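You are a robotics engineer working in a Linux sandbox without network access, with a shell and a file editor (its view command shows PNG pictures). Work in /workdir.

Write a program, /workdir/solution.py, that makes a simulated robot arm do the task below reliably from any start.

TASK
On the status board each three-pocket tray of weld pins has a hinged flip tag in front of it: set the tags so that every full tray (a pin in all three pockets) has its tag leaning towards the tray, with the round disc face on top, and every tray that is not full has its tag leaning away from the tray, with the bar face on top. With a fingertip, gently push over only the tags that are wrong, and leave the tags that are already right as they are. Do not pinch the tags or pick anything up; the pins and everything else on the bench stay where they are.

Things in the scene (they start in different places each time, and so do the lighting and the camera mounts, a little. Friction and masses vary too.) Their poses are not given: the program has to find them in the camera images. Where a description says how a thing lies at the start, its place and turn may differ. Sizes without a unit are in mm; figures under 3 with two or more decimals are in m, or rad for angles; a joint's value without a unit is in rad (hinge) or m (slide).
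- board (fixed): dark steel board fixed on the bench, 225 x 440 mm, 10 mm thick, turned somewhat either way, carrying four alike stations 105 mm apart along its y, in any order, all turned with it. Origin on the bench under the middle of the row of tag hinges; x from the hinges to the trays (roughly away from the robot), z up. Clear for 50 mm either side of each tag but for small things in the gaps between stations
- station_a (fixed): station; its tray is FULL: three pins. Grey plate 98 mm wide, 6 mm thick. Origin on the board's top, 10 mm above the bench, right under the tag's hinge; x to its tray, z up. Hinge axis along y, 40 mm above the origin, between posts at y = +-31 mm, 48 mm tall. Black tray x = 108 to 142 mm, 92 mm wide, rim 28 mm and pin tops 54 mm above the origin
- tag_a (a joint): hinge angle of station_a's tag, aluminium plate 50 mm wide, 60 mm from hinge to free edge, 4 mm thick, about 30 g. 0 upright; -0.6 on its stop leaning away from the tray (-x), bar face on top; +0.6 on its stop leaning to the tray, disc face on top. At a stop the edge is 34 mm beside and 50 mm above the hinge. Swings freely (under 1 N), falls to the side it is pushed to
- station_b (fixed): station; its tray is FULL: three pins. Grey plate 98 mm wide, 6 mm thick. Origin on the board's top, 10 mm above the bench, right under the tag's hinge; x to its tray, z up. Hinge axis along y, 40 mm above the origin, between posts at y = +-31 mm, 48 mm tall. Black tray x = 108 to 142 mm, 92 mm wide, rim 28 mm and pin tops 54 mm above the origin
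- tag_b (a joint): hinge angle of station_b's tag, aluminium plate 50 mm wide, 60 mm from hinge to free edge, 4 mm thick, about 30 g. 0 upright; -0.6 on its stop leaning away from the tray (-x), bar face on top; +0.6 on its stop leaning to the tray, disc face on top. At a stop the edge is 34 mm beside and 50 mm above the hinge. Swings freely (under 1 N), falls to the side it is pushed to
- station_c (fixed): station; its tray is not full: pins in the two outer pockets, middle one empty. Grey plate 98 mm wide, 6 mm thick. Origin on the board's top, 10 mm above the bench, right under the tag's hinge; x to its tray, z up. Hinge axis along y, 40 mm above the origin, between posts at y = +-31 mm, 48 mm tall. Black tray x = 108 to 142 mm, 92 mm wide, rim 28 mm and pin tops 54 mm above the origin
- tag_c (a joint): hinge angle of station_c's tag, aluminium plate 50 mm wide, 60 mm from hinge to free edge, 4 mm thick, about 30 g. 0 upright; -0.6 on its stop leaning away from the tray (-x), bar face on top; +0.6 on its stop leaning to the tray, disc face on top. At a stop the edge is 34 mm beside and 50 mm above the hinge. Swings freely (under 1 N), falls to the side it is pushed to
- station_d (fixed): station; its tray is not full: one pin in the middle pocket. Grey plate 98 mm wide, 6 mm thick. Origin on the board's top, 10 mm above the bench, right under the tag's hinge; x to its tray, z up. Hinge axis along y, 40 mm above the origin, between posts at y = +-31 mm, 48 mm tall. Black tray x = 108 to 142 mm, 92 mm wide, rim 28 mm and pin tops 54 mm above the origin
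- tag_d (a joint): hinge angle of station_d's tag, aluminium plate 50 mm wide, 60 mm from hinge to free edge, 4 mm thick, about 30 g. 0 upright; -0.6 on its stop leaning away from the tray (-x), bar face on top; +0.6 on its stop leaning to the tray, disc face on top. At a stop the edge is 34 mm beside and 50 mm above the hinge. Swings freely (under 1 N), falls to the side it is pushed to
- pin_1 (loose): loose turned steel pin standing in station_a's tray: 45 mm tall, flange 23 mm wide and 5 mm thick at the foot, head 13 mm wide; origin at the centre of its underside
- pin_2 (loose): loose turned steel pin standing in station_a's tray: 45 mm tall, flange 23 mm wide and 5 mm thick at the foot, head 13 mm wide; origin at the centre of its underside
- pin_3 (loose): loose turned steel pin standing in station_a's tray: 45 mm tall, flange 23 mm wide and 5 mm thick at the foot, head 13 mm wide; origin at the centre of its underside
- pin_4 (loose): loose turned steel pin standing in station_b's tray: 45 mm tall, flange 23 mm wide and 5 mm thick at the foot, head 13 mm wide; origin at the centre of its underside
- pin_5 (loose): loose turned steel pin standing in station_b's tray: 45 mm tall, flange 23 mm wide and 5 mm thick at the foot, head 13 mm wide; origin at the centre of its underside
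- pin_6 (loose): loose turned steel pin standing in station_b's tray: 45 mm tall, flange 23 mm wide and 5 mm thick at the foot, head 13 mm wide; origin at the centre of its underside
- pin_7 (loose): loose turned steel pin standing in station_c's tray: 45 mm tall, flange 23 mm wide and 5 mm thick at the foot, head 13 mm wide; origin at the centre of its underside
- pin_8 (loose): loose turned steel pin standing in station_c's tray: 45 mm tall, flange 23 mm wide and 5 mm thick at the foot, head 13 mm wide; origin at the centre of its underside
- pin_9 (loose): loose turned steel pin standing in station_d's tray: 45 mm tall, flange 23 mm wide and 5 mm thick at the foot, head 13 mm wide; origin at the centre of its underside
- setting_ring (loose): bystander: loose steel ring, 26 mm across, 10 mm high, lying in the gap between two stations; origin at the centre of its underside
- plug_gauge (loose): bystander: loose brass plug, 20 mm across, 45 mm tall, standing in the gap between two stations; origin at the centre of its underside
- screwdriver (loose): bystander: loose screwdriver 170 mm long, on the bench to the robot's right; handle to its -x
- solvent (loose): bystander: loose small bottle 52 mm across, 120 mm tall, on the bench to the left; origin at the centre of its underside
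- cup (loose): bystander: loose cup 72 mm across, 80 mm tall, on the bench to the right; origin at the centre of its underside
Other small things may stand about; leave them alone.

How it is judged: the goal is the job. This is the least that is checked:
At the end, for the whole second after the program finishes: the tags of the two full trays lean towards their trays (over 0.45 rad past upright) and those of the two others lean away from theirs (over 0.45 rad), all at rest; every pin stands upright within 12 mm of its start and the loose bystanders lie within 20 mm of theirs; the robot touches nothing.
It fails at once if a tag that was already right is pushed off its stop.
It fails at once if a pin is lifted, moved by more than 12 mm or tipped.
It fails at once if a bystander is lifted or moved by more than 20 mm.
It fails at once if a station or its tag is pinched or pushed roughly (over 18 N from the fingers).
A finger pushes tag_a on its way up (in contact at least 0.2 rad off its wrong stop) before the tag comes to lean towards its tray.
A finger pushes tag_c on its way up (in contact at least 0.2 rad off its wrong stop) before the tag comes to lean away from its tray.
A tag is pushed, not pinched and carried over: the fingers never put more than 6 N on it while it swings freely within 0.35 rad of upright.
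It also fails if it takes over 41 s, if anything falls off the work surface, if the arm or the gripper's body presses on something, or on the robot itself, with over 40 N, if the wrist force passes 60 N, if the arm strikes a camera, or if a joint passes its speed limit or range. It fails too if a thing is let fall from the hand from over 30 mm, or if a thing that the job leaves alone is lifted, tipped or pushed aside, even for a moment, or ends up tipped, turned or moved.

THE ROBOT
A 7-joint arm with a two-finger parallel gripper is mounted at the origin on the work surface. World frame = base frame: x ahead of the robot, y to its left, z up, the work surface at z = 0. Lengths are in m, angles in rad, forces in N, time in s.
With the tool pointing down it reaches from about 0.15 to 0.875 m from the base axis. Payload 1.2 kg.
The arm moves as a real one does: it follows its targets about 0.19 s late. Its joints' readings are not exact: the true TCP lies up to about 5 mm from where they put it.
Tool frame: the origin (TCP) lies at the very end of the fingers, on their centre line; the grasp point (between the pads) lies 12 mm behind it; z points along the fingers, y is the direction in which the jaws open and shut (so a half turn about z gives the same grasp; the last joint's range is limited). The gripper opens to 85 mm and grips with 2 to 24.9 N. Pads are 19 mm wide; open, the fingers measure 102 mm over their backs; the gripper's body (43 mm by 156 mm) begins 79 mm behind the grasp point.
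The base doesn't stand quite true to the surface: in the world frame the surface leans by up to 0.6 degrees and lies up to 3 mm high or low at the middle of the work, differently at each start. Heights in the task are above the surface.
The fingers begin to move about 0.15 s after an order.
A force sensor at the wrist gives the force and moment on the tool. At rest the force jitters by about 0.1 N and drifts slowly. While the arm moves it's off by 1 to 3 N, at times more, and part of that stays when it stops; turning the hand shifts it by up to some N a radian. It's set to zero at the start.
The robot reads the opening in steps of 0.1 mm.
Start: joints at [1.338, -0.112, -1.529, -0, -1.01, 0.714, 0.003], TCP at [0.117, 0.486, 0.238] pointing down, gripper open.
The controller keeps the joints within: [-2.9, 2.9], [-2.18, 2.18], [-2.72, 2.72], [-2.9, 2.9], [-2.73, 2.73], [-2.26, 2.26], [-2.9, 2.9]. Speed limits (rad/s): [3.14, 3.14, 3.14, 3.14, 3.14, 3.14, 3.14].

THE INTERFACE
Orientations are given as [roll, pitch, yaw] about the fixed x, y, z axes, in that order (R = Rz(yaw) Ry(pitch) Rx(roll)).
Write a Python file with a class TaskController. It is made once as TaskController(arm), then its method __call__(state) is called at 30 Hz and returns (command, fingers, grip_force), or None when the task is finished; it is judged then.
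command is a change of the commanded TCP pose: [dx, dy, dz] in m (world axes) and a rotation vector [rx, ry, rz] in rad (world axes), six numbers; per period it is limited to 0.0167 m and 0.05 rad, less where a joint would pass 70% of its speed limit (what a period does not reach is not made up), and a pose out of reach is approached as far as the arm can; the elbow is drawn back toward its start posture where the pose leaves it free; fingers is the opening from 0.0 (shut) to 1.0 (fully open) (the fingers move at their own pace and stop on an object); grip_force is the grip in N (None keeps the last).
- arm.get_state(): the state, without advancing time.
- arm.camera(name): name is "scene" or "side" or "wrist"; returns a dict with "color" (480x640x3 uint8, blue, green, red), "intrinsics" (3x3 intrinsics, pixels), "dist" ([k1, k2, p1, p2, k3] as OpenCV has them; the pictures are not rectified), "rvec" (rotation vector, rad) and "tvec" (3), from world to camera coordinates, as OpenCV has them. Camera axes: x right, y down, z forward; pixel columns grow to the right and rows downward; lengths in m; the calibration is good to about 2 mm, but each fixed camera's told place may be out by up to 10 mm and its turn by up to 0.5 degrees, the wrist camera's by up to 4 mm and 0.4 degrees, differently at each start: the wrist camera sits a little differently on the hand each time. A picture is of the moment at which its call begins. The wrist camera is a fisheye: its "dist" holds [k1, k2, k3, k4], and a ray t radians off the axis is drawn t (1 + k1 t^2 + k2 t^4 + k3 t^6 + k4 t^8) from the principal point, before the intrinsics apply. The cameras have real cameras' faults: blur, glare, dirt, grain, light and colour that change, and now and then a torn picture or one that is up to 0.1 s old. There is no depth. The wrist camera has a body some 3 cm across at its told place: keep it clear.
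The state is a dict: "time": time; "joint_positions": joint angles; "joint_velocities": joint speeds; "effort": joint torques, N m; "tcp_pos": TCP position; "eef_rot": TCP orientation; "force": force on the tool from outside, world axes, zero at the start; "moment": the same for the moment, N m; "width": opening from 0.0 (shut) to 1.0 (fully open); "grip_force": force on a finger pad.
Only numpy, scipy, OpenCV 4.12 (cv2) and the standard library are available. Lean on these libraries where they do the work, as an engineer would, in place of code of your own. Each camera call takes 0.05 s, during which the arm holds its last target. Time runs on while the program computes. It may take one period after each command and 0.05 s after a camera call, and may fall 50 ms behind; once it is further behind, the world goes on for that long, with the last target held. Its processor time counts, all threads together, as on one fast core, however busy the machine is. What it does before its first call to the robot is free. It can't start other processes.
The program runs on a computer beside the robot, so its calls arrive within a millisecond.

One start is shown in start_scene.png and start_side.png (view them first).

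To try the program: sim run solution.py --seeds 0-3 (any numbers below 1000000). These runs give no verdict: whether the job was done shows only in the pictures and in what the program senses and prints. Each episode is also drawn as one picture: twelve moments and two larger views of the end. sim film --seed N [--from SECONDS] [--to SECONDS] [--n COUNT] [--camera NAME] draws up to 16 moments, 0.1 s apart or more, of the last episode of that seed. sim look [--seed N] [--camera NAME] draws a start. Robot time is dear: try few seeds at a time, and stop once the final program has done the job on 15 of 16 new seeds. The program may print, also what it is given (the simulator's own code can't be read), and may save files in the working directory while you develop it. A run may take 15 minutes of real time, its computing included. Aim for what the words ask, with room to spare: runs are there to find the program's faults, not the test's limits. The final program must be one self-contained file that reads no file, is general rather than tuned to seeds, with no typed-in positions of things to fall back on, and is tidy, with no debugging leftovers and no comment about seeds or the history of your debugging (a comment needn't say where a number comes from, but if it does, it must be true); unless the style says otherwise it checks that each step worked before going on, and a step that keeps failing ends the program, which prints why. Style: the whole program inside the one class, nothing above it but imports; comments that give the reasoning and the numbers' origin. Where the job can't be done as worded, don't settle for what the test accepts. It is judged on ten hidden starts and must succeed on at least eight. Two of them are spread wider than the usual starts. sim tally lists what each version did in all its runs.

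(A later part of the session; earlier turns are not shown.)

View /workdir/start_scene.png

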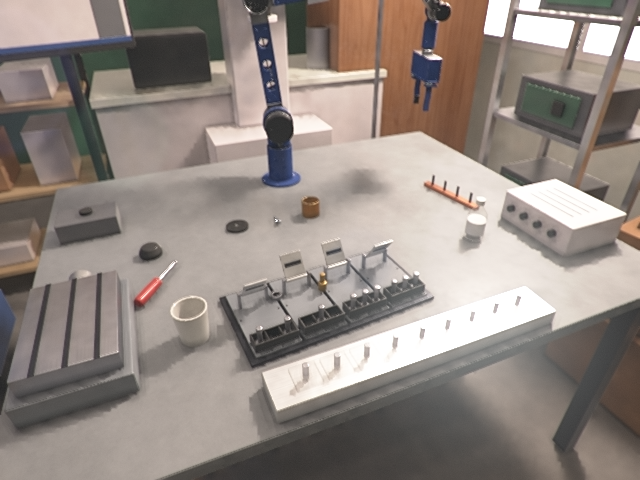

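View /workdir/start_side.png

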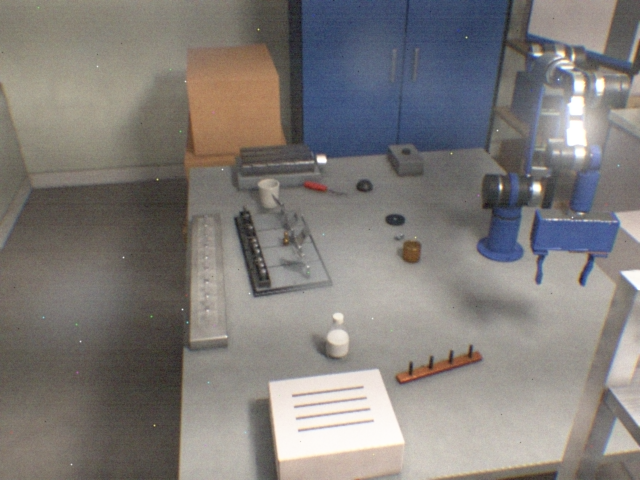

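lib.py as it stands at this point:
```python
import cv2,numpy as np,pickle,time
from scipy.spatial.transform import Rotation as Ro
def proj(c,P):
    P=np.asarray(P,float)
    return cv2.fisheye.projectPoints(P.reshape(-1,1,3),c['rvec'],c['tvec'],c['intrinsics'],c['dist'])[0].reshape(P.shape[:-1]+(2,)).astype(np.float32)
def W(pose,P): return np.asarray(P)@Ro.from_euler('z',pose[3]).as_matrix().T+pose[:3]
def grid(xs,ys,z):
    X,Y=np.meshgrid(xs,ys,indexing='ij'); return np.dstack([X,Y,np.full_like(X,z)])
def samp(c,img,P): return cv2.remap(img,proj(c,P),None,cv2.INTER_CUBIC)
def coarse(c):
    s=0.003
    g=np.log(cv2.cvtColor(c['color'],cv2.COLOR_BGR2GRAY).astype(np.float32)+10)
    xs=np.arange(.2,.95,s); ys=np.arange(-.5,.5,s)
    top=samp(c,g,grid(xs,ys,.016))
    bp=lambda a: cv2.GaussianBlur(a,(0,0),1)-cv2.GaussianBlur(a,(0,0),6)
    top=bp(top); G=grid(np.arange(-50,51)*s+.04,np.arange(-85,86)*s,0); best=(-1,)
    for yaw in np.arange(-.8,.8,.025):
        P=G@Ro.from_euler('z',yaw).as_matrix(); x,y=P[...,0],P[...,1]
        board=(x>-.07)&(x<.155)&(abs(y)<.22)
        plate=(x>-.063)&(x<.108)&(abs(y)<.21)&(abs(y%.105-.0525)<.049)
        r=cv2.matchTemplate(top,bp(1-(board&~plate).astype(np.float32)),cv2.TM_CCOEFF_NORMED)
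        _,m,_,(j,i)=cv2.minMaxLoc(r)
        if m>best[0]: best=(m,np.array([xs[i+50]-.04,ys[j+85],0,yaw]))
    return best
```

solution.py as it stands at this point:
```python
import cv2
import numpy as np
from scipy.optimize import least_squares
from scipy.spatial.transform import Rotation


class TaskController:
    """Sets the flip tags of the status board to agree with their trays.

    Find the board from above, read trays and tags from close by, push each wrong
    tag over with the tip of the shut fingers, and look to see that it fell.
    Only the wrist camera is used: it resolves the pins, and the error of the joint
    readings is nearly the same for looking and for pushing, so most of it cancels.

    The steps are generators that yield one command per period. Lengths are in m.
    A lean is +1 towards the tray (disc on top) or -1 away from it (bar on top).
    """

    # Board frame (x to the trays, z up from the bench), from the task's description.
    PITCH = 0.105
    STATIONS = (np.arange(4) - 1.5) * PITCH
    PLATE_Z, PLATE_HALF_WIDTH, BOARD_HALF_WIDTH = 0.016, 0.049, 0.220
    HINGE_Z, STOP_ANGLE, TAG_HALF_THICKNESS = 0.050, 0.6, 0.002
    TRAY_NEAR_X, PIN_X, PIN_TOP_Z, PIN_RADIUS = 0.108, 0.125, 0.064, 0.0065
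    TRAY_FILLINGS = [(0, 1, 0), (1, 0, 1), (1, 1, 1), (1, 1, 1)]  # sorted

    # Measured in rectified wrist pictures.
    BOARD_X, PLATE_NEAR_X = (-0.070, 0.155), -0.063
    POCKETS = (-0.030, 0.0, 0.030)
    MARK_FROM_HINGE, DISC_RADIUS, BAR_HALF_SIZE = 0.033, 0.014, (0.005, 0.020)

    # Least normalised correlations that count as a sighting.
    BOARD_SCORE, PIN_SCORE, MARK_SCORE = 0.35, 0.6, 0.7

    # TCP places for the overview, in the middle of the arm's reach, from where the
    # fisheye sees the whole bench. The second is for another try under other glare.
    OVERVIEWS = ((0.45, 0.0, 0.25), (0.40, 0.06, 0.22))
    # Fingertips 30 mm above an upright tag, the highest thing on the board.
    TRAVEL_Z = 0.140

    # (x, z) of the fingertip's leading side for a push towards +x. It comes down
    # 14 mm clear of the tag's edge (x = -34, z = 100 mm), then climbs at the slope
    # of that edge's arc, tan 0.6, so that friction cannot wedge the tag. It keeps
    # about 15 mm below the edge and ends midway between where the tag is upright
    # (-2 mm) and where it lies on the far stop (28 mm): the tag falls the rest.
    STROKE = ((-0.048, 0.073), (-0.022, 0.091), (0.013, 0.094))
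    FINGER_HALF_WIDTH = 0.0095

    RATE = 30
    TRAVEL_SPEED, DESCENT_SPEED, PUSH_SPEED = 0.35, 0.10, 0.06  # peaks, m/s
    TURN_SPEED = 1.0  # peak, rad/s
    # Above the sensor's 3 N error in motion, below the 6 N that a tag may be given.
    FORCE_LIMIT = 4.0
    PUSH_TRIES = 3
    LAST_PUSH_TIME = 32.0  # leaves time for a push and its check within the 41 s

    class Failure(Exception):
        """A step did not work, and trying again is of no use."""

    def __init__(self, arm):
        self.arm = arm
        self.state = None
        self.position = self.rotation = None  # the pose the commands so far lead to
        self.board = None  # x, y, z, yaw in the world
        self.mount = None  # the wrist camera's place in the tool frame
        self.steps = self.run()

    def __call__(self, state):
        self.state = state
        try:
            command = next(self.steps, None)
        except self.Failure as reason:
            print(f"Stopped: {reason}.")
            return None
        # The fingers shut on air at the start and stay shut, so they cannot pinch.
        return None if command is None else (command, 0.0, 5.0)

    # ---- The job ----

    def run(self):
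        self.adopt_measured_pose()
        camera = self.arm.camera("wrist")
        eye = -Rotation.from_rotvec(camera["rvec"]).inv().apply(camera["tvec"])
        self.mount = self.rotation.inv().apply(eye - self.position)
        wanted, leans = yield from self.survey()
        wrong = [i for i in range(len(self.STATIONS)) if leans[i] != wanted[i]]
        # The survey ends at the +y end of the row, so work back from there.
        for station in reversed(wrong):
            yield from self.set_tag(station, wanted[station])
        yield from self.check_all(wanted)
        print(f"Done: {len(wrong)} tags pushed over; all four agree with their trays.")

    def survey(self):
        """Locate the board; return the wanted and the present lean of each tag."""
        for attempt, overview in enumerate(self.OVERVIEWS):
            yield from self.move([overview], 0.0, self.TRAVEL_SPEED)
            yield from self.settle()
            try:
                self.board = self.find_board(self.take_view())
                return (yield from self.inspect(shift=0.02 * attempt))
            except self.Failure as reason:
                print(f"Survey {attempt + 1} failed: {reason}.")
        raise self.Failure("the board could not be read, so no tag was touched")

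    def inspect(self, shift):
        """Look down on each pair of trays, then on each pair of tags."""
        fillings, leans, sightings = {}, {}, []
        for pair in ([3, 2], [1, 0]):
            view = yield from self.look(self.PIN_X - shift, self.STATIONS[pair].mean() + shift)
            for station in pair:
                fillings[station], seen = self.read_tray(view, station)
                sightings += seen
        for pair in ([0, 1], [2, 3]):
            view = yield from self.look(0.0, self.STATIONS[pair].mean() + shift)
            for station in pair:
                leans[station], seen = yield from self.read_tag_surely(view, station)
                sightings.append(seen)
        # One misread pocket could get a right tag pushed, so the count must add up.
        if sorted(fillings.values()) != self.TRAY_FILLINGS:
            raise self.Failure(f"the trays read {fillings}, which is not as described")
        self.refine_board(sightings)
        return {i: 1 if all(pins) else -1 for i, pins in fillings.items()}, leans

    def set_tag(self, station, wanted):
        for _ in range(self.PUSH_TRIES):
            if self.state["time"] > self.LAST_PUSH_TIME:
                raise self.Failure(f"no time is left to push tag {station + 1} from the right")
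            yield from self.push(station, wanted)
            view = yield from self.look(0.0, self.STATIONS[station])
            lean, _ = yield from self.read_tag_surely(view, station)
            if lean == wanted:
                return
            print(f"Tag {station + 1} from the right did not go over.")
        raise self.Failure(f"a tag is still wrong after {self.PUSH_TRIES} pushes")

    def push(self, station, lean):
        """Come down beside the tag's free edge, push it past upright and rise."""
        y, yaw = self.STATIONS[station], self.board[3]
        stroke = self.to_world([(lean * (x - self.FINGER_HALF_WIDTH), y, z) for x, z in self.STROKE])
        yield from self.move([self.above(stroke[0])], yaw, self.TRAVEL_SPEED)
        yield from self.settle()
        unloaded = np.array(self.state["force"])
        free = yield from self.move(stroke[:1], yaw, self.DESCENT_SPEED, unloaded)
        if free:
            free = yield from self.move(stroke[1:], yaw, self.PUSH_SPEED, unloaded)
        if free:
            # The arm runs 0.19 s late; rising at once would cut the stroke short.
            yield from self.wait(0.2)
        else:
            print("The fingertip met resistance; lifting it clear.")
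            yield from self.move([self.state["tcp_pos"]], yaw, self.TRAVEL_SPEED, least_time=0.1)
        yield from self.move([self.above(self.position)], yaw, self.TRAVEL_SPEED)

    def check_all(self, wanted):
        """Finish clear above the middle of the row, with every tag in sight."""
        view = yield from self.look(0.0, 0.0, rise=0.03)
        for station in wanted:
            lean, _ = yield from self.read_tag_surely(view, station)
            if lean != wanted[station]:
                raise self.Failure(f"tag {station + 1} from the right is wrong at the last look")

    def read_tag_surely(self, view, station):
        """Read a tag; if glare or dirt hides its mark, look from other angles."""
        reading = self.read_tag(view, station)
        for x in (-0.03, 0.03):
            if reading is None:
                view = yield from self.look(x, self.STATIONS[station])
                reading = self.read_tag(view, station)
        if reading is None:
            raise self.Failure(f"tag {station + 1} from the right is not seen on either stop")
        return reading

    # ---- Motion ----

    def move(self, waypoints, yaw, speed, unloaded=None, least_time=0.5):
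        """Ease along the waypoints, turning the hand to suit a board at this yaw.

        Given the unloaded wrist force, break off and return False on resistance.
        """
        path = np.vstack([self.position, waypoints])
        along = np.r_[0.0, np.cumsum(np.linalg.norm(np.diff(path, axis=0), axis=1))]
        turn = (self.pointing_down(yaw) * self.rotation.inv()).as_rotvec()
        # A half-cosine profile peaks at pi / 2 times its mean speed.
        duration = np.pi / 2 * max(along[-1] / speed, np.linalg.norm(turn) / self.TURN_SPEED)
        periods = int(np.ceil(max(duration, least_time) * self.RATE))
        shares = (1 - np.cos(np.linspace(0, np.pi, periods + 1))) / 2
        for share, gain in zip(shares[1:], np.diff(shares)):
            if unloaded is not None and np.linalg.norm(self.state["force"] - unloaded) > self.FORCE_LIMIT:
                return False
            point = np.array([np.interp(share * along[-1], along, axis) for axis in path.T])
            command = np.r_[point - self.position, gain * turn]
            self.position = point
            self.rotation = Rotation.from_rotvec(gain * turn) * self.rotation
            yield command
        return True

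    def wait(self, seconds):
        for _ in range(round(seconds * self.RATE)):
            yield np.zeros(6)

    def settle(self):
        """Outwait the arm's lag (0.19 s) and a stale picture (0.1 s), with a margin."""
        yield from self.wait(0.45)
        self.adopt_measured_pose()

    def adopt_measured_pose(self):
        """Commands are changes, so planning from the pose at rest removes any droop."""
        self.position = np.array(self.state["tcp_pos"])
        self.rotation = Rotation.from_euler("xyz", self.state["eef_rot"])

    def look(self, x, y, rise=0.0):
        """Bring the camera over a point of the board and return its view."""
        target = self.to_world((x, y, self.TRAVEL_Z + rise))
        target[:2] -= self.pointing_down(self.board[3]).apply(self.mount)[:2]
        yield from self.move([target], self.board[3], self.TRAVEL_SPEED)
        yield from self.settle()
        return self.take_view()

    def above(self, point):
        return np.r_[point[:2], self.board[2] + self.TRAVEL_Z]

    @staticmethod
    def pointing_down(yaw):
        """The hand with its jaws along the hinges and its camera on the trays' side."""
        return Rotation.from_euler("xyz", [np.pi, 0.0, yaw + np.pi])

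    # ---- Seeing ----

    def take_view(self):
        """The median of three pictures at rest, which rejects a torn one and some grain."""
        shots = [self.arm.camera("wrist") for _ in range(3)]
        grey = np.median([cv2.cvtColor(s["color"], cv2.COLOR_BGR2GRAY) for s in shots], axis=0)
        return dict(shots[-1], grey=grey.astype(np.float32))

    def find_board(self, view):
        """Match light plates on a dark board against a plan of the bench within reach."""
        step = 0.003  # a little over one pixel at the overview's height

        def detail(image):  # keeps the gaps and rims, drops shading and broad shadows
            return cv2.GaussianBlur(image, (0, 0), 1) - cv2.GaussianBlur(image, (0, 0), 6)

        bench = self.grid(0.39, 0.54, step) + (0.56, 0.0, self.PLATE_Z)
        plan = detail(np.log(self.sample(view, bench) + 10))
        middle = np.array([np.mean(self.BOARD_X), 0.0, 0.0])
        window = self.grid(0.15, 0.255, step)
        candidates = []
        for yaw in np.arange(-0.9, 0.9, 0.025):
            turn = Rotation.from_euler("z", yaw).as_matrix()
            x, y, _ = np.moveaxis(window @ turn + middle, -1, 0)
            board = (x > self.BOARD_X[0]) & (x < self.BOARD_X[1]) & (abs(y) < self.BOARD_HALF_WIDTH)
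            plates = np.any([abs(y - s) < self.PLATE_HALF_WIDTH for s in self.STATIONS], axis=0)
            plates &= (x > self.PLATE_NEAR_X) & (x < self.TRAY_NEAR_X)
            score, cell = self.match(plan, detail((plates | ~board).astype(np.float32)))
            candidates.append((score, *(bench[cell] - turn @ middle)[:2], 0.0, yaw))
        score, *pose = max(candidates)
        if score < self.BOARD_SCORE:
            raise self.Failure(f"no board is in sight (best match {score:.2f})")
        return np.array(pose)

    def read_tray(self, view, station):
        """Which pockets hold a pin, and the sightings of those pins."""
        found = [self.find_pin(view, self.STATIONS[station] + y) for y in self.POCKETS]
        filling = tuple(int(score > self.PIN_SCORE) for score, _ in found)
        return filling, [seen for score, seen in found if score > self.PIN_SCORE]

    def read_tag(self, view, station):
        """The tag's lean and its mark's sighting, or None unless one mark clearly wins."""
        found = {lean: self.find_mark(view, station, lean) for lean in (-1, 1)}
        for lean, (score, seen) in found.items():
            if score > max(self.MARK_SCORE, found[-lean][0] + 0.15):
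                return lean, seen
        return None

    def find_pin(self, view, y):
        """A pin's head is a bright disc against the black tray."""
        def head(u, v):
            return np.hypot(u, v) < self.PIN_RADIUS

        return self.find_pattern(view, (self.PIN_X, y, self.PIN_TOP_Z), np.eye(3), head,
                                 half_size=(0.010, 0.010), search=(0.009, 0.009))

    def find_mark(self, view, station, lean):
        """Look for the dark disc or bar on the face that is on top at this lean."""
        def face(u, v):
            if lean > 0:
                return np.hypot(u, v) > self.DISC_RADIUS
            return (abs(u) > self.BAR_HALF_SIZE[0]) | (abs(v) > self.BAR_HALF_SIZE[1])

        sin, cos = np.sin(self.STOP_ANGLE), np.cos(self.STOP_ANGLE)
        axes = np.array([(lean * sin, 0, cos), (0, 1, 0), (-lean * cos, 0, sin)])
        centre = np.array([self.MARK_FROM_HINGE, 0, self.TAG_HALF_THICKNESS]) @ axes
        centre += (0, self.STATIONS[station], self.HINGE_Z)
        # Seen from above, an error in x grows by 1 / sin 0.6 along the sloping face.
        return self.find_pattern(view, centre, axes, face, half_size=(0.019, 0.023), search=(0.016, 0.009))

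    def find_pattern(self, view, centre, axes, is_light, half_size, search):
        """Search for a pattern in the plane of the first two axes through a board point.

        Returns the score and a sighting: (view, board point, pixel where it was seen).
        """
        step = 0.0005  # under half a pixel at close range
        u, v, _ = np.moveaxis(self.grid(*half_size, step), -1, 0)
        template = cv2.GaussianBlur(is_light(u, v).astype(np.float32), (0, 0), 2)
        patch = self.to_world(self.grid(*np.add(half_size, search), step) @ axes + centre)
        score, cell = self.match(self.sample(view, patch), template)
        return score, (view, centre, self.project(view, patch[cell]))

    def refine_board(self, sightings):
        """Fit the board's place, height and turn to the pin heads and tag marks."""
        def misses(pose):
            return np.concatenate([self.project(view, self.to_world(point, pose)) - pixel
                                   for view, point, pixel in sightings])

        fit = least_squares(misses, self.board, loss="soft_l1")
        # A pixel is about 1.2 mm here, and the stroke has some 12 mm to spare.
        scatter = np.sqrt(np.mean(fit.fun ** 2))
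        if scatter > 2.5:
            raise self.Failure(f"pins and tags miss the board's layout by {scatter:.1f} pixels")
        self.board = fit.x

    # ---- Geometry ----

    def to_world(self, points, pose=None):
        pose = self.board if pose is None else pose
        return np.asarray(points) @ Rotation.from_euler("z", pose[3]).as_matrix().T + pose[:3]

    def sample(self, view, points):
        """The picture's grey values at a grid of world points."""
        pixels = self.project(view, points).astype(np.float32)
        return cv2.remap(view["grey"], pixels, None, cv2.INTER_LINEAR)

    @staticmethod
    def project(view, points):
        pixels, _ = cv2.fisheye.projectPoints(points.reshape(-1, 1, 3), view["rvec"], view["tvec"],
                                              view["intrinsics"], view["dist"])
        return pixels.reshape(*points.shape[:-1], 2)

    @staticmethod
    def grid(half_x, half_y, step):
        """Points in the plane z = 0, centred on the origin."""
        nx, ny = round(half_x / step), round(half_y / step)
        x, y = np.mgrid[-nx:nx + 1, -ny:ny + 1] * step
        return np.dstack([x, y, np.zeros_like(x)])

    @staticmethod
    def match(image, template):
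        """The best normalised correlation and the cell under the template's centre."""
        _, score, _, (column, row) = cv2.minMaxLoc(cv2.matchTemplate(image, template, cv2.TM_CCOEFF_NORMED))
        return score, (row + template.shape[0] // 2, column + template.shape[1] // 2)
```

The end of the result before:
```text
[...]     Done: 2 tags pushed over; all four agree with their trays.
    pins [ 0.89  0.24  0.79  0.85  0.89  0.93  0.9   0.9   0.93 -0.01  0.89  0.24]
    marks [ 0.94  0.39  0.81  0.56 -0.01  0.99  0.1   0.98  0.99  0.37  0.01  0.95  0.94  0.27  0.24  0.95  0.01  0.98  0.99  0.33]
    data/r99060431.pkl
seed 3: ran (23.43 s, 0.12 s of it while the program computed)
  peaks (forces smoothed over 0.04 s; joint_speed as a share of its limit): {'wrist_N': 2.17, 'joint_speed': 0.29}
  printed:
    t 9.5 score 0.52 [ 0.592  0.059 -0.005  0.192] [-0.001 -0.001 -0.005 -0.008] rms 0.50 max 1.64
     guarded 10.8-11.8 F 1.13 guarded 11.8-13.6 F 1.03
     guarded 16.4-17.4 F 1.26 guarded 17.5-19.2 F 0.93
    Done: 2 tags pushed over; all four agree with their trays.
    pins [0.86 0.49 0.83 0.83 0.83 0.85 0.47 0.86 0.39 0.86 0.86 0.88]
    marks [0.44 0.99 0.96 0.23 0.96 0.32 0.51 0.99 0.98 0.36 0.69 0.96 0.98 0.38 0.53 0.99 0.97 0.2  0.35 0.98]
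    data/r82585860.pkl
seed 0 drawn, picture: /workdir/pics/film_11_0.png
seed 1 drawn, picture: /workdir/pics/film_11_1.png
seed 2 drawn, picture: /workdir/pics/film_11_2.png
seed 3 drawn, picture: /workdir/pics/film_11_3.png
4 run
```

```bash
cd /workdir; cat > t3.py <<'E'
from lib import *
import glob,os
from solution import TaskController as T
s=T(None);rows=[]
for f in sorted(glob.glob('data/r*.pkl'),key=os.path.getmtime):
    V,_,_=pickle.load(open(f,'rb'));row=[]
    for k,pair in((1,[3,2]),(2,[1,0])):
        v,s.board=V[k]
        for st in pair:
            for y in s.POCKETS:
                y=y+s.STATIONS[st]; sc,(_,c,px)=s.find_pin(v,y)
                P=s.to_world(s.grid(.0195,.0195,.00025)+c); im=s.sample(v,P)
                head=np.median(cv2.getRectSubPix(v['grey'],(5,5),tuple(px)))
                tray=np.percentile(s.sample(v,s.to_world(s.grid(.017,.046,.001)+(.125,s.STATIONS[st],.038))),35)
                plate=np.median(s.sample(v,s.to_world(s.grid(.025,.04,.001)+(.07,s.STATIONS[st],.016))))
                im=cv2.cvtColor(im.astype(np.uint8),cv2.COLOR_GRAY2BGR)
                cv2.putText(im,'%.2f %d %d %d'%(sc,head,tray,plate),(2,14),0,.5,(0,255,255));row.append(im)
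    rows.append(np.hstack(row))
cv2.imwrite('m.png',np.vstack(rows))
E
python3 t3.py; sim film --seed 3 --from 11.5 --to 14.5 --n 12 --camera side
```

View /workdir/m.png

View /workdir/pics/film_11_3.png

```text
picture: /workdir/pics/part_0_3.png
```

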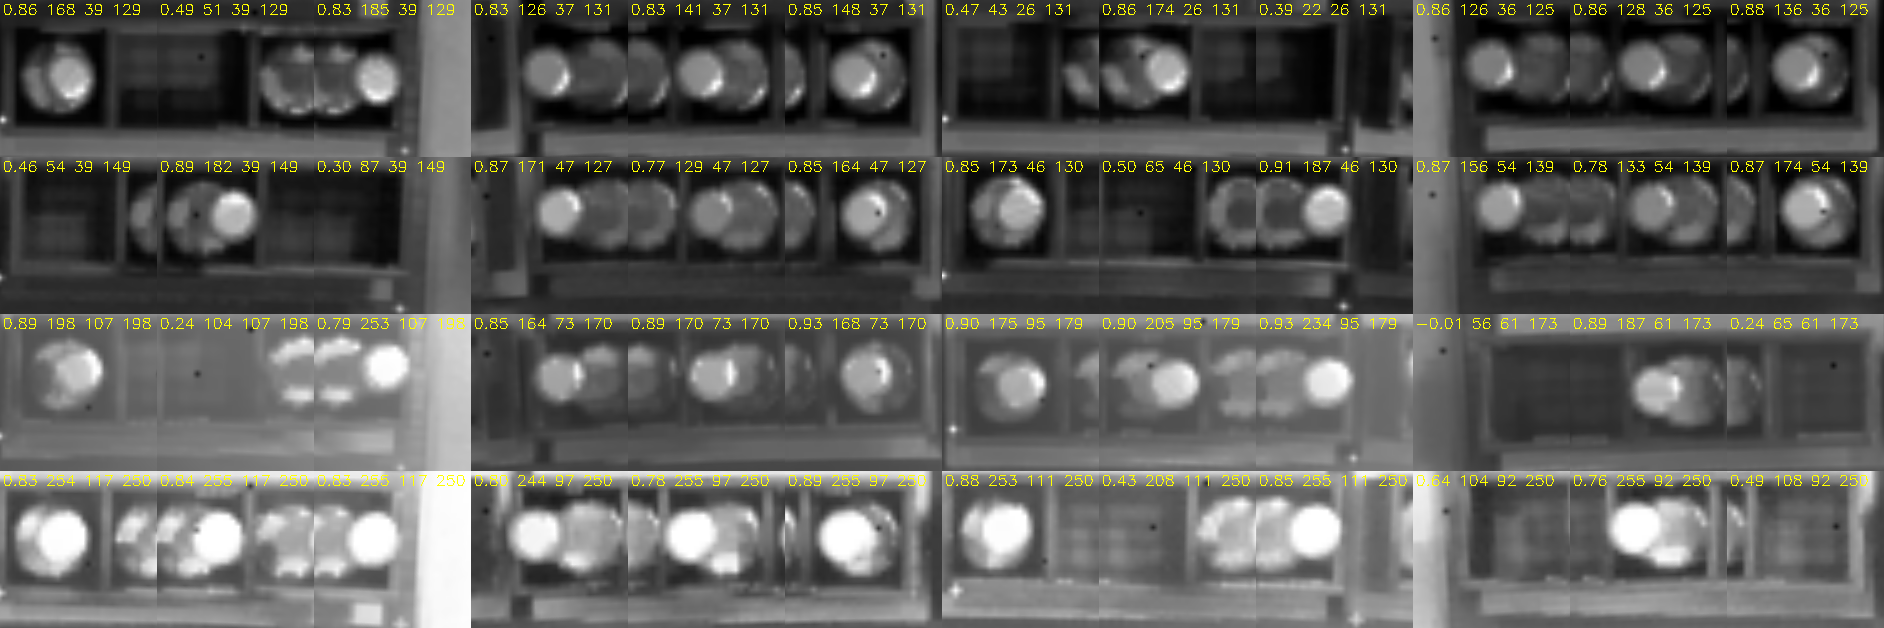

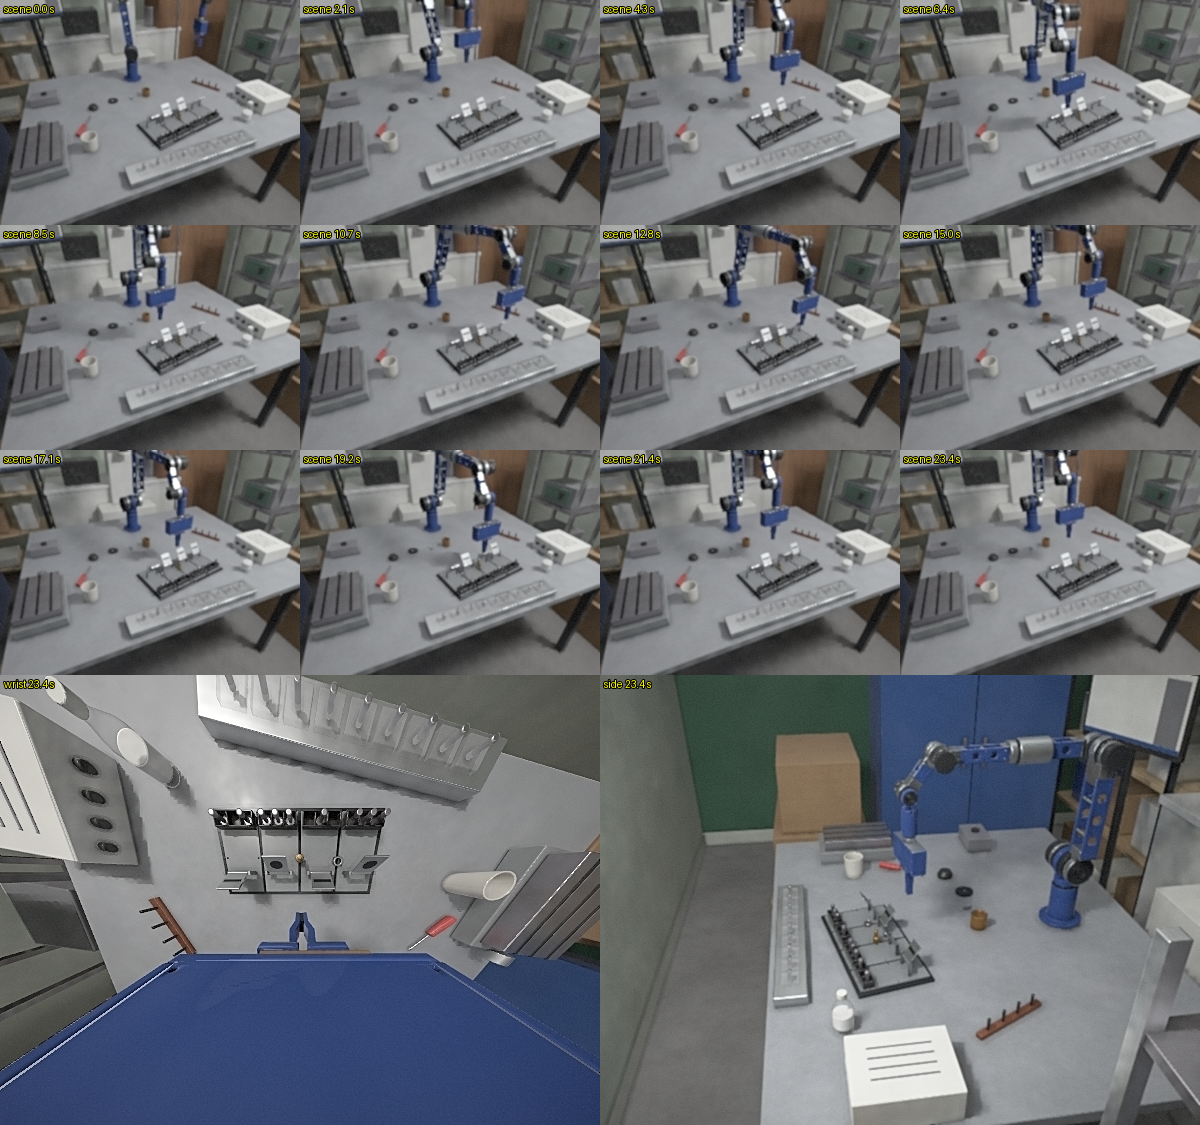

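```bash
cd /workdir; python3 - <<'E'
s=open('solution.py').read()
def between(a,b,new):
    global s
    i=s.index(a); j=s.index(b,i); s=s[:i]+new+s[j:]
def rep(a,b):
    global s
    assert a in s,a; s=s.replace(a,b)
between('        wrong = [i for i in range','    def survey','''        for _ in range(2):  # the second round is for a tag that the last look finds wrong
            # The survey ends at the +y end of the row, so work back from there.
            for station in sorted(wanted, reverse=True):
                if leans[station] != wanted[station]:
                    yield from self.set_tag(station, wanted[station])
            leans = yield from self.read_all_tags()
            if leans == wanted:
                print("Done: all four tags agree with their trays.")
                return
        raise self.Failure("the tags keep reading wrong at the last look")

''')
between('    def check_all','    def read_tag_surely','''    def read_all_tags(self):
        """Read every lean from clear above the middle of the row, a safe place to end."""
        view = yield from self.look(0.0, 0.0, rise=0.03)
        leans = {}
        for station in range(len(self.STATIONS)):
            leans[station], _ = yield from self.read_tag_surely(view, station)
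        return leans

''')
chk=s[s.index('        # One misread pocket'):s.index('        self.refine_board(sightings)')]
rep(chk,'')
rep('        for pair in ([0, 1], [2, 3]):',chk+'        self.refine_board(sightings)  # centres the search for the marks\n        for pair in ([0, 1], [2, 3]):')
between('        found = [self.find_pin','    def read_tag(','''        y = self.STATIONS[station]
        # Pins cover under half of a tray, so its darkest third is the tray's own black.
        tray = np.percentile(self.sample_flat(view, (self.PIN_X, y, self.RIM_Z), self.TRAY_HALF_SIZE), 33)
        plate = np.median(self.sample_flat(view, (self.BARE_PLATE_X, y, self.PLATE_Z), self.TRAY_HALF_SIZE))
        filling, sightings = [], []
        for pocket in self.POCKETS:
            score, seen = self.find_pin(view, y + pocket)
            head = np.median(cv2.getRectSubPix(view["grey"], (5, 5), tuple(seen[2])))
            # A lit pocket floor can look round too, but it stays nearly as dark as the
            # tray, whereas a pin's head is about as bright as the plate.
            present = score > self.PIN_SCORE and head - tray > 0.4 * (plate - tray)
            filling.append(int(present))
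            if present:
                sightings.append(seen)
        return tuple(filling), sightings

''')
rep('''    TRAY_FILLINGS =''','''    TRAY_HALF_SIZE, RIM_Z = (0.017, 0.046), 0.038
    BARE_PLATE_X = 0.070  # midway between the tag's edge and the tray
    TRAY_FILLINGS =''')
rep('''    @staticmethod
    def project''','''    def sample_flat(self, view, centre, half_size):
        """The grey values of a level rectangle about a board point."""
        return self.sample(view, self.to_world(self.grid(*half_size, 0.001) + centre))

    @staticmethod
    def project''')
rep('search=(0.009, 0.009)','search=(0.014, 0.011)')
rep('grey=grey.astype(np.float32))','grey=cv2.medianBlur(grey.astype(np.float32), 3))  # drops stuck pixels')
open('solution.py','w').write(s)
E
cat > t4.py <<'E'
from lib import *
import glob,os
from solution import TaskController as T
np.set_printoptions(precision=2,suppress=True,linewidth=200)
s=T(None)
for f in sorted(glob.glob('data/r*.pkl'),key=os.path.getmtime):
    V,_,b=pickle.load(open(f,'rb'));S=[];F=[]
    s.board=s.find_board(V[0][0])
    for k,pair in((1,[3,2]),(2,[1,0])):
        for st in pair: a,c=s.read_tray(V[k][0],st);S+=c;F.append((a,np.array([s.find_pin(V[k][0],s.STATIONS[st]+y)[0] for y in s.POCKETS])))
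    s.refine_board(S);print(F,(s.board-b)*1e3)
    print(np.array([s.find_mark(V[3+st//2][0],st,l)[0] for st in range(4) for l in(-1,1)]))
E
python3 t4.py; sim film --seed 3 --from 17.2 --to 19.8 --n 12 --camera wrist
```

View /workdir/pics/part_0_3.png

```text
[((1, 0, 1), array([0.86, 0.53, 0.83])), ((1, 1, 1), array([0.83, 0.83, 0.85])), ((0, 1, 0), array([0.47, 0.86, 0.39])), ((1, 1, 1), array([0.86, 0.86, 0.88]))] [ 0.13  0.39 -0.96 -1.57]
[0.47 0.99 0.97 0.23 0.97 0.32 0.57 0.99]
[((0, 1, 0), array([0.46, 0.89, 0.45])), ((1, 1, 1), array([0.87, 0.77, 0.85])), ((1, 0, 1), array([0.85, 0.54, 0.91])), ((1, 1, 1), array([0.87, 0.78, 0.87]))] [-0.29 -0.12 -1.26  1.36]
[0.88 0.28 0.32 0.99 0.05 0.98 0.93 0.42]
[((1, 0, 1), array([0.89, 0.54, 0.79])), ((1, 1, 1), array([0.85, 0.89, 0.93])), ((1, 1, 1), array([0.9 , 0.9 , 0.93])), ((0, 1, 0), array([0.4 , 0.89, 0.55]))] [ 0.07  0.61 -1.24 -1.62]
[0.94 0.41 0.82 0.39 0.01 0.99 0.1  0.99]
[((1, 1, 1), array([0.83, 0.84, 0.83])), ((1, 1, 1), array([0.8 , 0.78, 0.89])), ((1, 0, 1), array([0.88, 0.46, 0.85])), ((0, 1, 0), array([0.64, 0.76, 0.58]))] [ 0.3   0.55 -0.33  0.78]
[0.95 0.39 0.29 0.99 0.97 0.34 0.27 0.99]
picture: /workdir/pics/part_1_3.png
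```

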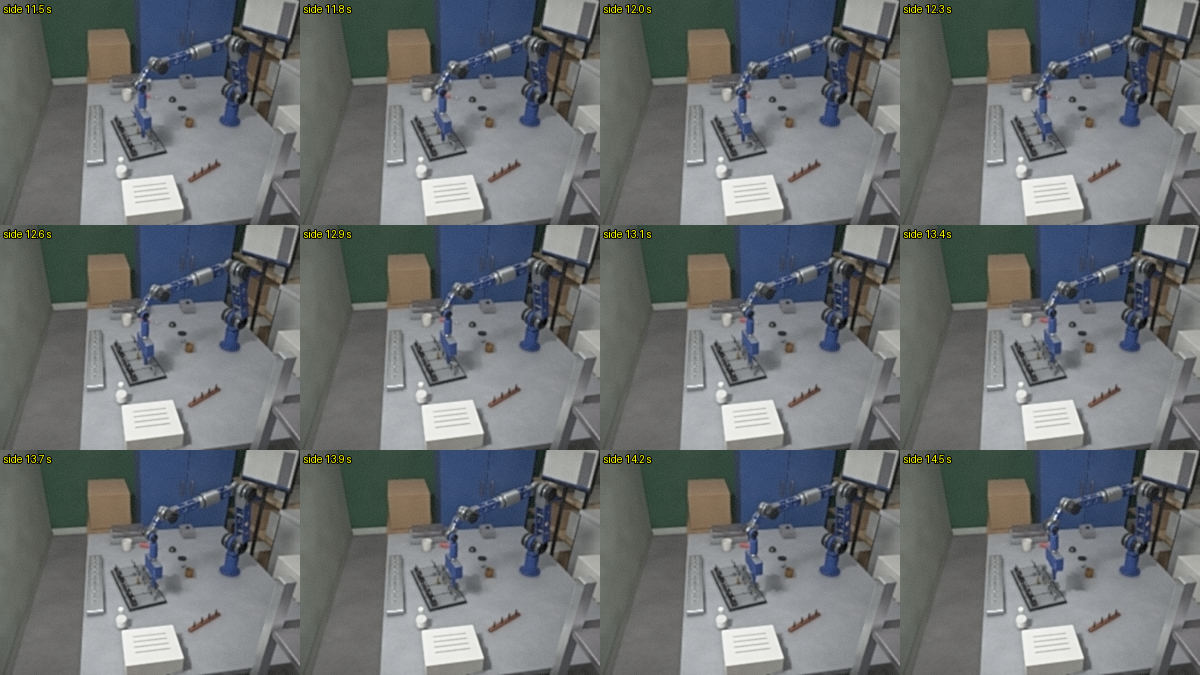

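View /workdir/pics/part_1_3.png

```bash
cd /workdir; cat > t5.py <<'E'
from lib import *
np.set_printoptions(precision=1,suppress=True)
V,T,b=pickle.load(open('data/r82585860.pkl','rb'));R=Ro.from_euler('z',-b[3])
for t in T[::4]:
    if 10.6<t['time']<14.8 or 17<t['time']<20.6: print('%.2f'%t['time'],R.apply(t['tcp_pos']-b[:3])*1e3,R.apply(t['force']))
V,T,b=pickle.load(open('data/r99060431.pkl','rb'))
cv2.imwrite('m.png',cv2.resize(V[3][0]['color'][100:300,200:440],None,fx=4,fy=4))
E
python3 t5.py
```

View /workdir/m.png

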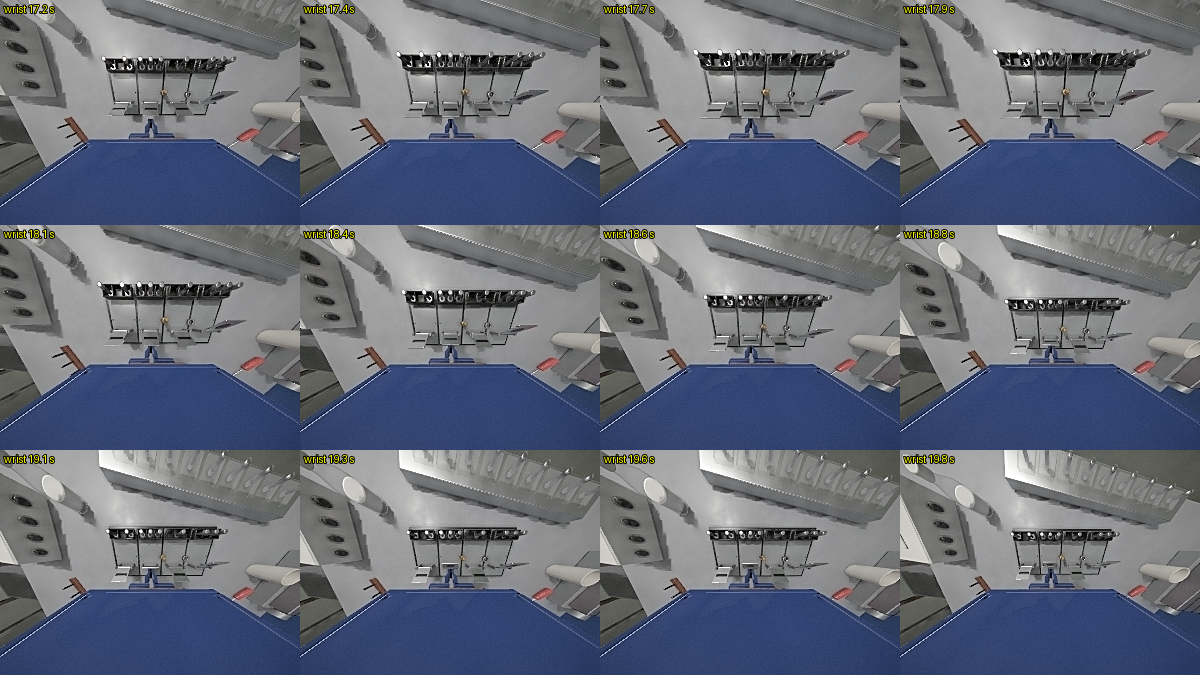

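```text
10.65 [ 57.3 156.7 139.2] [-0.5 -0.5 -0.7]
10.78 [ 57.9 157.  139.7] [-0.3 -0.6 -0.5]
10.92 [ 58.  157.2 139.6] [-0.4 -0.7 -0.3]
11.05 [ 59.5 157.7 138.7] [-0.4 -0.6 -0. ]
11.18 [ 60.2 157.9 132.7] [ 0.3  0.1 -0.2]
11.32 [ 59.1 157.9 120.9] [-0.8 -0.4 -0.5]
11.45 [ 58.4 157.9 107.7] [-0.8 -0.3 -0.3]
11.58 [ 58.  158.   94.9] [-0.4 -0.3  0. ]
11.72 [ 57.7 158.   84.2] [-0.4 -0.2 -0.5]
11.85 [ 57.6 158.1  76.9] [ 0.  -0.4 -0.9]
11.98 [ 57.7 158.   74. ] [ 0.1 -0.4 -0.6]
12.12 [ 57.1 157.8  72.8] [-0.  -0.4 -0. ]
12.25 [ 54.4 157.2  72.4] [-0.2 -0.6 -0.2]
12.38 [ 51.3 156.4  75.8] [-0.1 -0.3 -0.3]
12.52 [ 47.  155.7  80.1] [-0.2 -0.9 -0.3]
12.65 [ 41.3 157.1  84.5] [-0.  -1.  -0.3]
12.78 [ 35.1 157.8  88.8] [-0.2 -0.4 -0.2]
12.92 [ 28.  158.2  91.3] [ 0.9 -0.5 -0.3]
13.05 [ 20.1 158.3  92.1] [ 0.  -0.6 -0.3]
13.18 [ 13.  158.3  92.6] [-0.1 -0.5 -0.5]
13.32 [  6.9 158.3  93.1] [-0.6 -0.8  0. ]
13.45 [  2.1 158.2  93.5] [-0.2 -0.6 -0.2]
13.58 [ -1.1 158.2  93.8] [-0.3 -0.5 -1. ]
13.72 [ -2.6 158.2  93.9] [-0.2 -0.6 -0.4]
13.85 [ -3.1 158.2  93.9] [-0.2 -0.7 -0.2]
13.98 [ -3.9 158.   94.8] [-0.2 -0.2 -0.3]
14.12 [ -7.7 157.3 102.8] [-1.5 -0.3 -0.8]
14.25 [ -3.2 158.1 121. ] [-0.  -0.3 -0.7]
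14.38 [ -2.5 158.2 134.9] [ 0.1 -0.5  0.4]
14.52 [ -6.6 158.3 140.9] [ 0.5 -0.1  0.2]
14.65 [-25.1 157.7 142.4] [ 0.2 -1.3 -0.1]
14.78 [-49.1 157.  143.1] [-0.3 -0.9 -0.4]
17.07 [-57.   52.5 107.9] [-0.2 -0.2  0.1]
17.20 [-57.2  52.2  95.2] [ 0.2 -0.3 -0.4]
17.33 [-57.2  52.   84.4] [-0.2 -0.9 -0.6]
17.47 [-57.1  51.9  77.2] [ 0.  -0.8 -0.8]
17.60 [-56.9  51.8  74.3] [-0.1 -0.4 -0.4]
17.73 [-56.6  51.8  73.2] [ 0.1 -0.4 -0.2]
17.87 [-57.1  51.8  72.8] [-0.4 -0.  -0.6]
18.00 [-52.2  51.8  76.1] [ 0.1 -0.7 -0.2]
18.13 [-45.9  51.8  80.3] [-0.2 -1.1 -0. ]
18.27 [-41.5  51.8  84.5] [ 0.  -0.2 -0.6]
18.40 [-34.4  51.8  88.8] [-0.6 -0.6 -0.4]
18.53 [-26.9  51.8  91.2] [ 0.2 -0.5 -0.1]
18.67 [-19.4  51.8  92.1] [-0.7  0.  -0.1]
18.80 [-12.1  51.8  92.7] [-0.1 -0.4 -0.4]
18.93 [-5.1 51.7 93.2] [ 0.  -0.7 -0.2]
19.07 [-0.7 51.7 93.7] [ 0.1 -0.8 -0.3]
19.20 [ 2.3 51.7 94. ] [-0.  -0.7 -0.5]
19.33 [ 3.7 51.7 94.1] [-0.3 -0.7 -0.1]
19.47 [ 4.  51.7 94.2] [-0.2 -0.6 -0.1]
19.60 [ 4.2 51.7 95.5] [-0.1 -0.8 -0.4]
19.73 [  3.2  51.7 103.7] [-0.2 -0.7 -0.4]
19.87 [  4.4  51.7 121.2] [ 0.2 -0.5 -0. ]
20.00 [  5.1  51.7 135. ] [-0.1 -0.1  0.5]
20.13 [  0.6  51.6 141.3] [ 0.9 -0.8 -0.1]
20.27 [-20.1  51.6 142.8] [ 0.5 -0.8 -0.3]
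20.40 [-46.6  51.  143.6] [-0.9 -0.8 -0.9]
20.53 [-63.1  50.7 143.7] [-0.3 -0.9  0.2]
```

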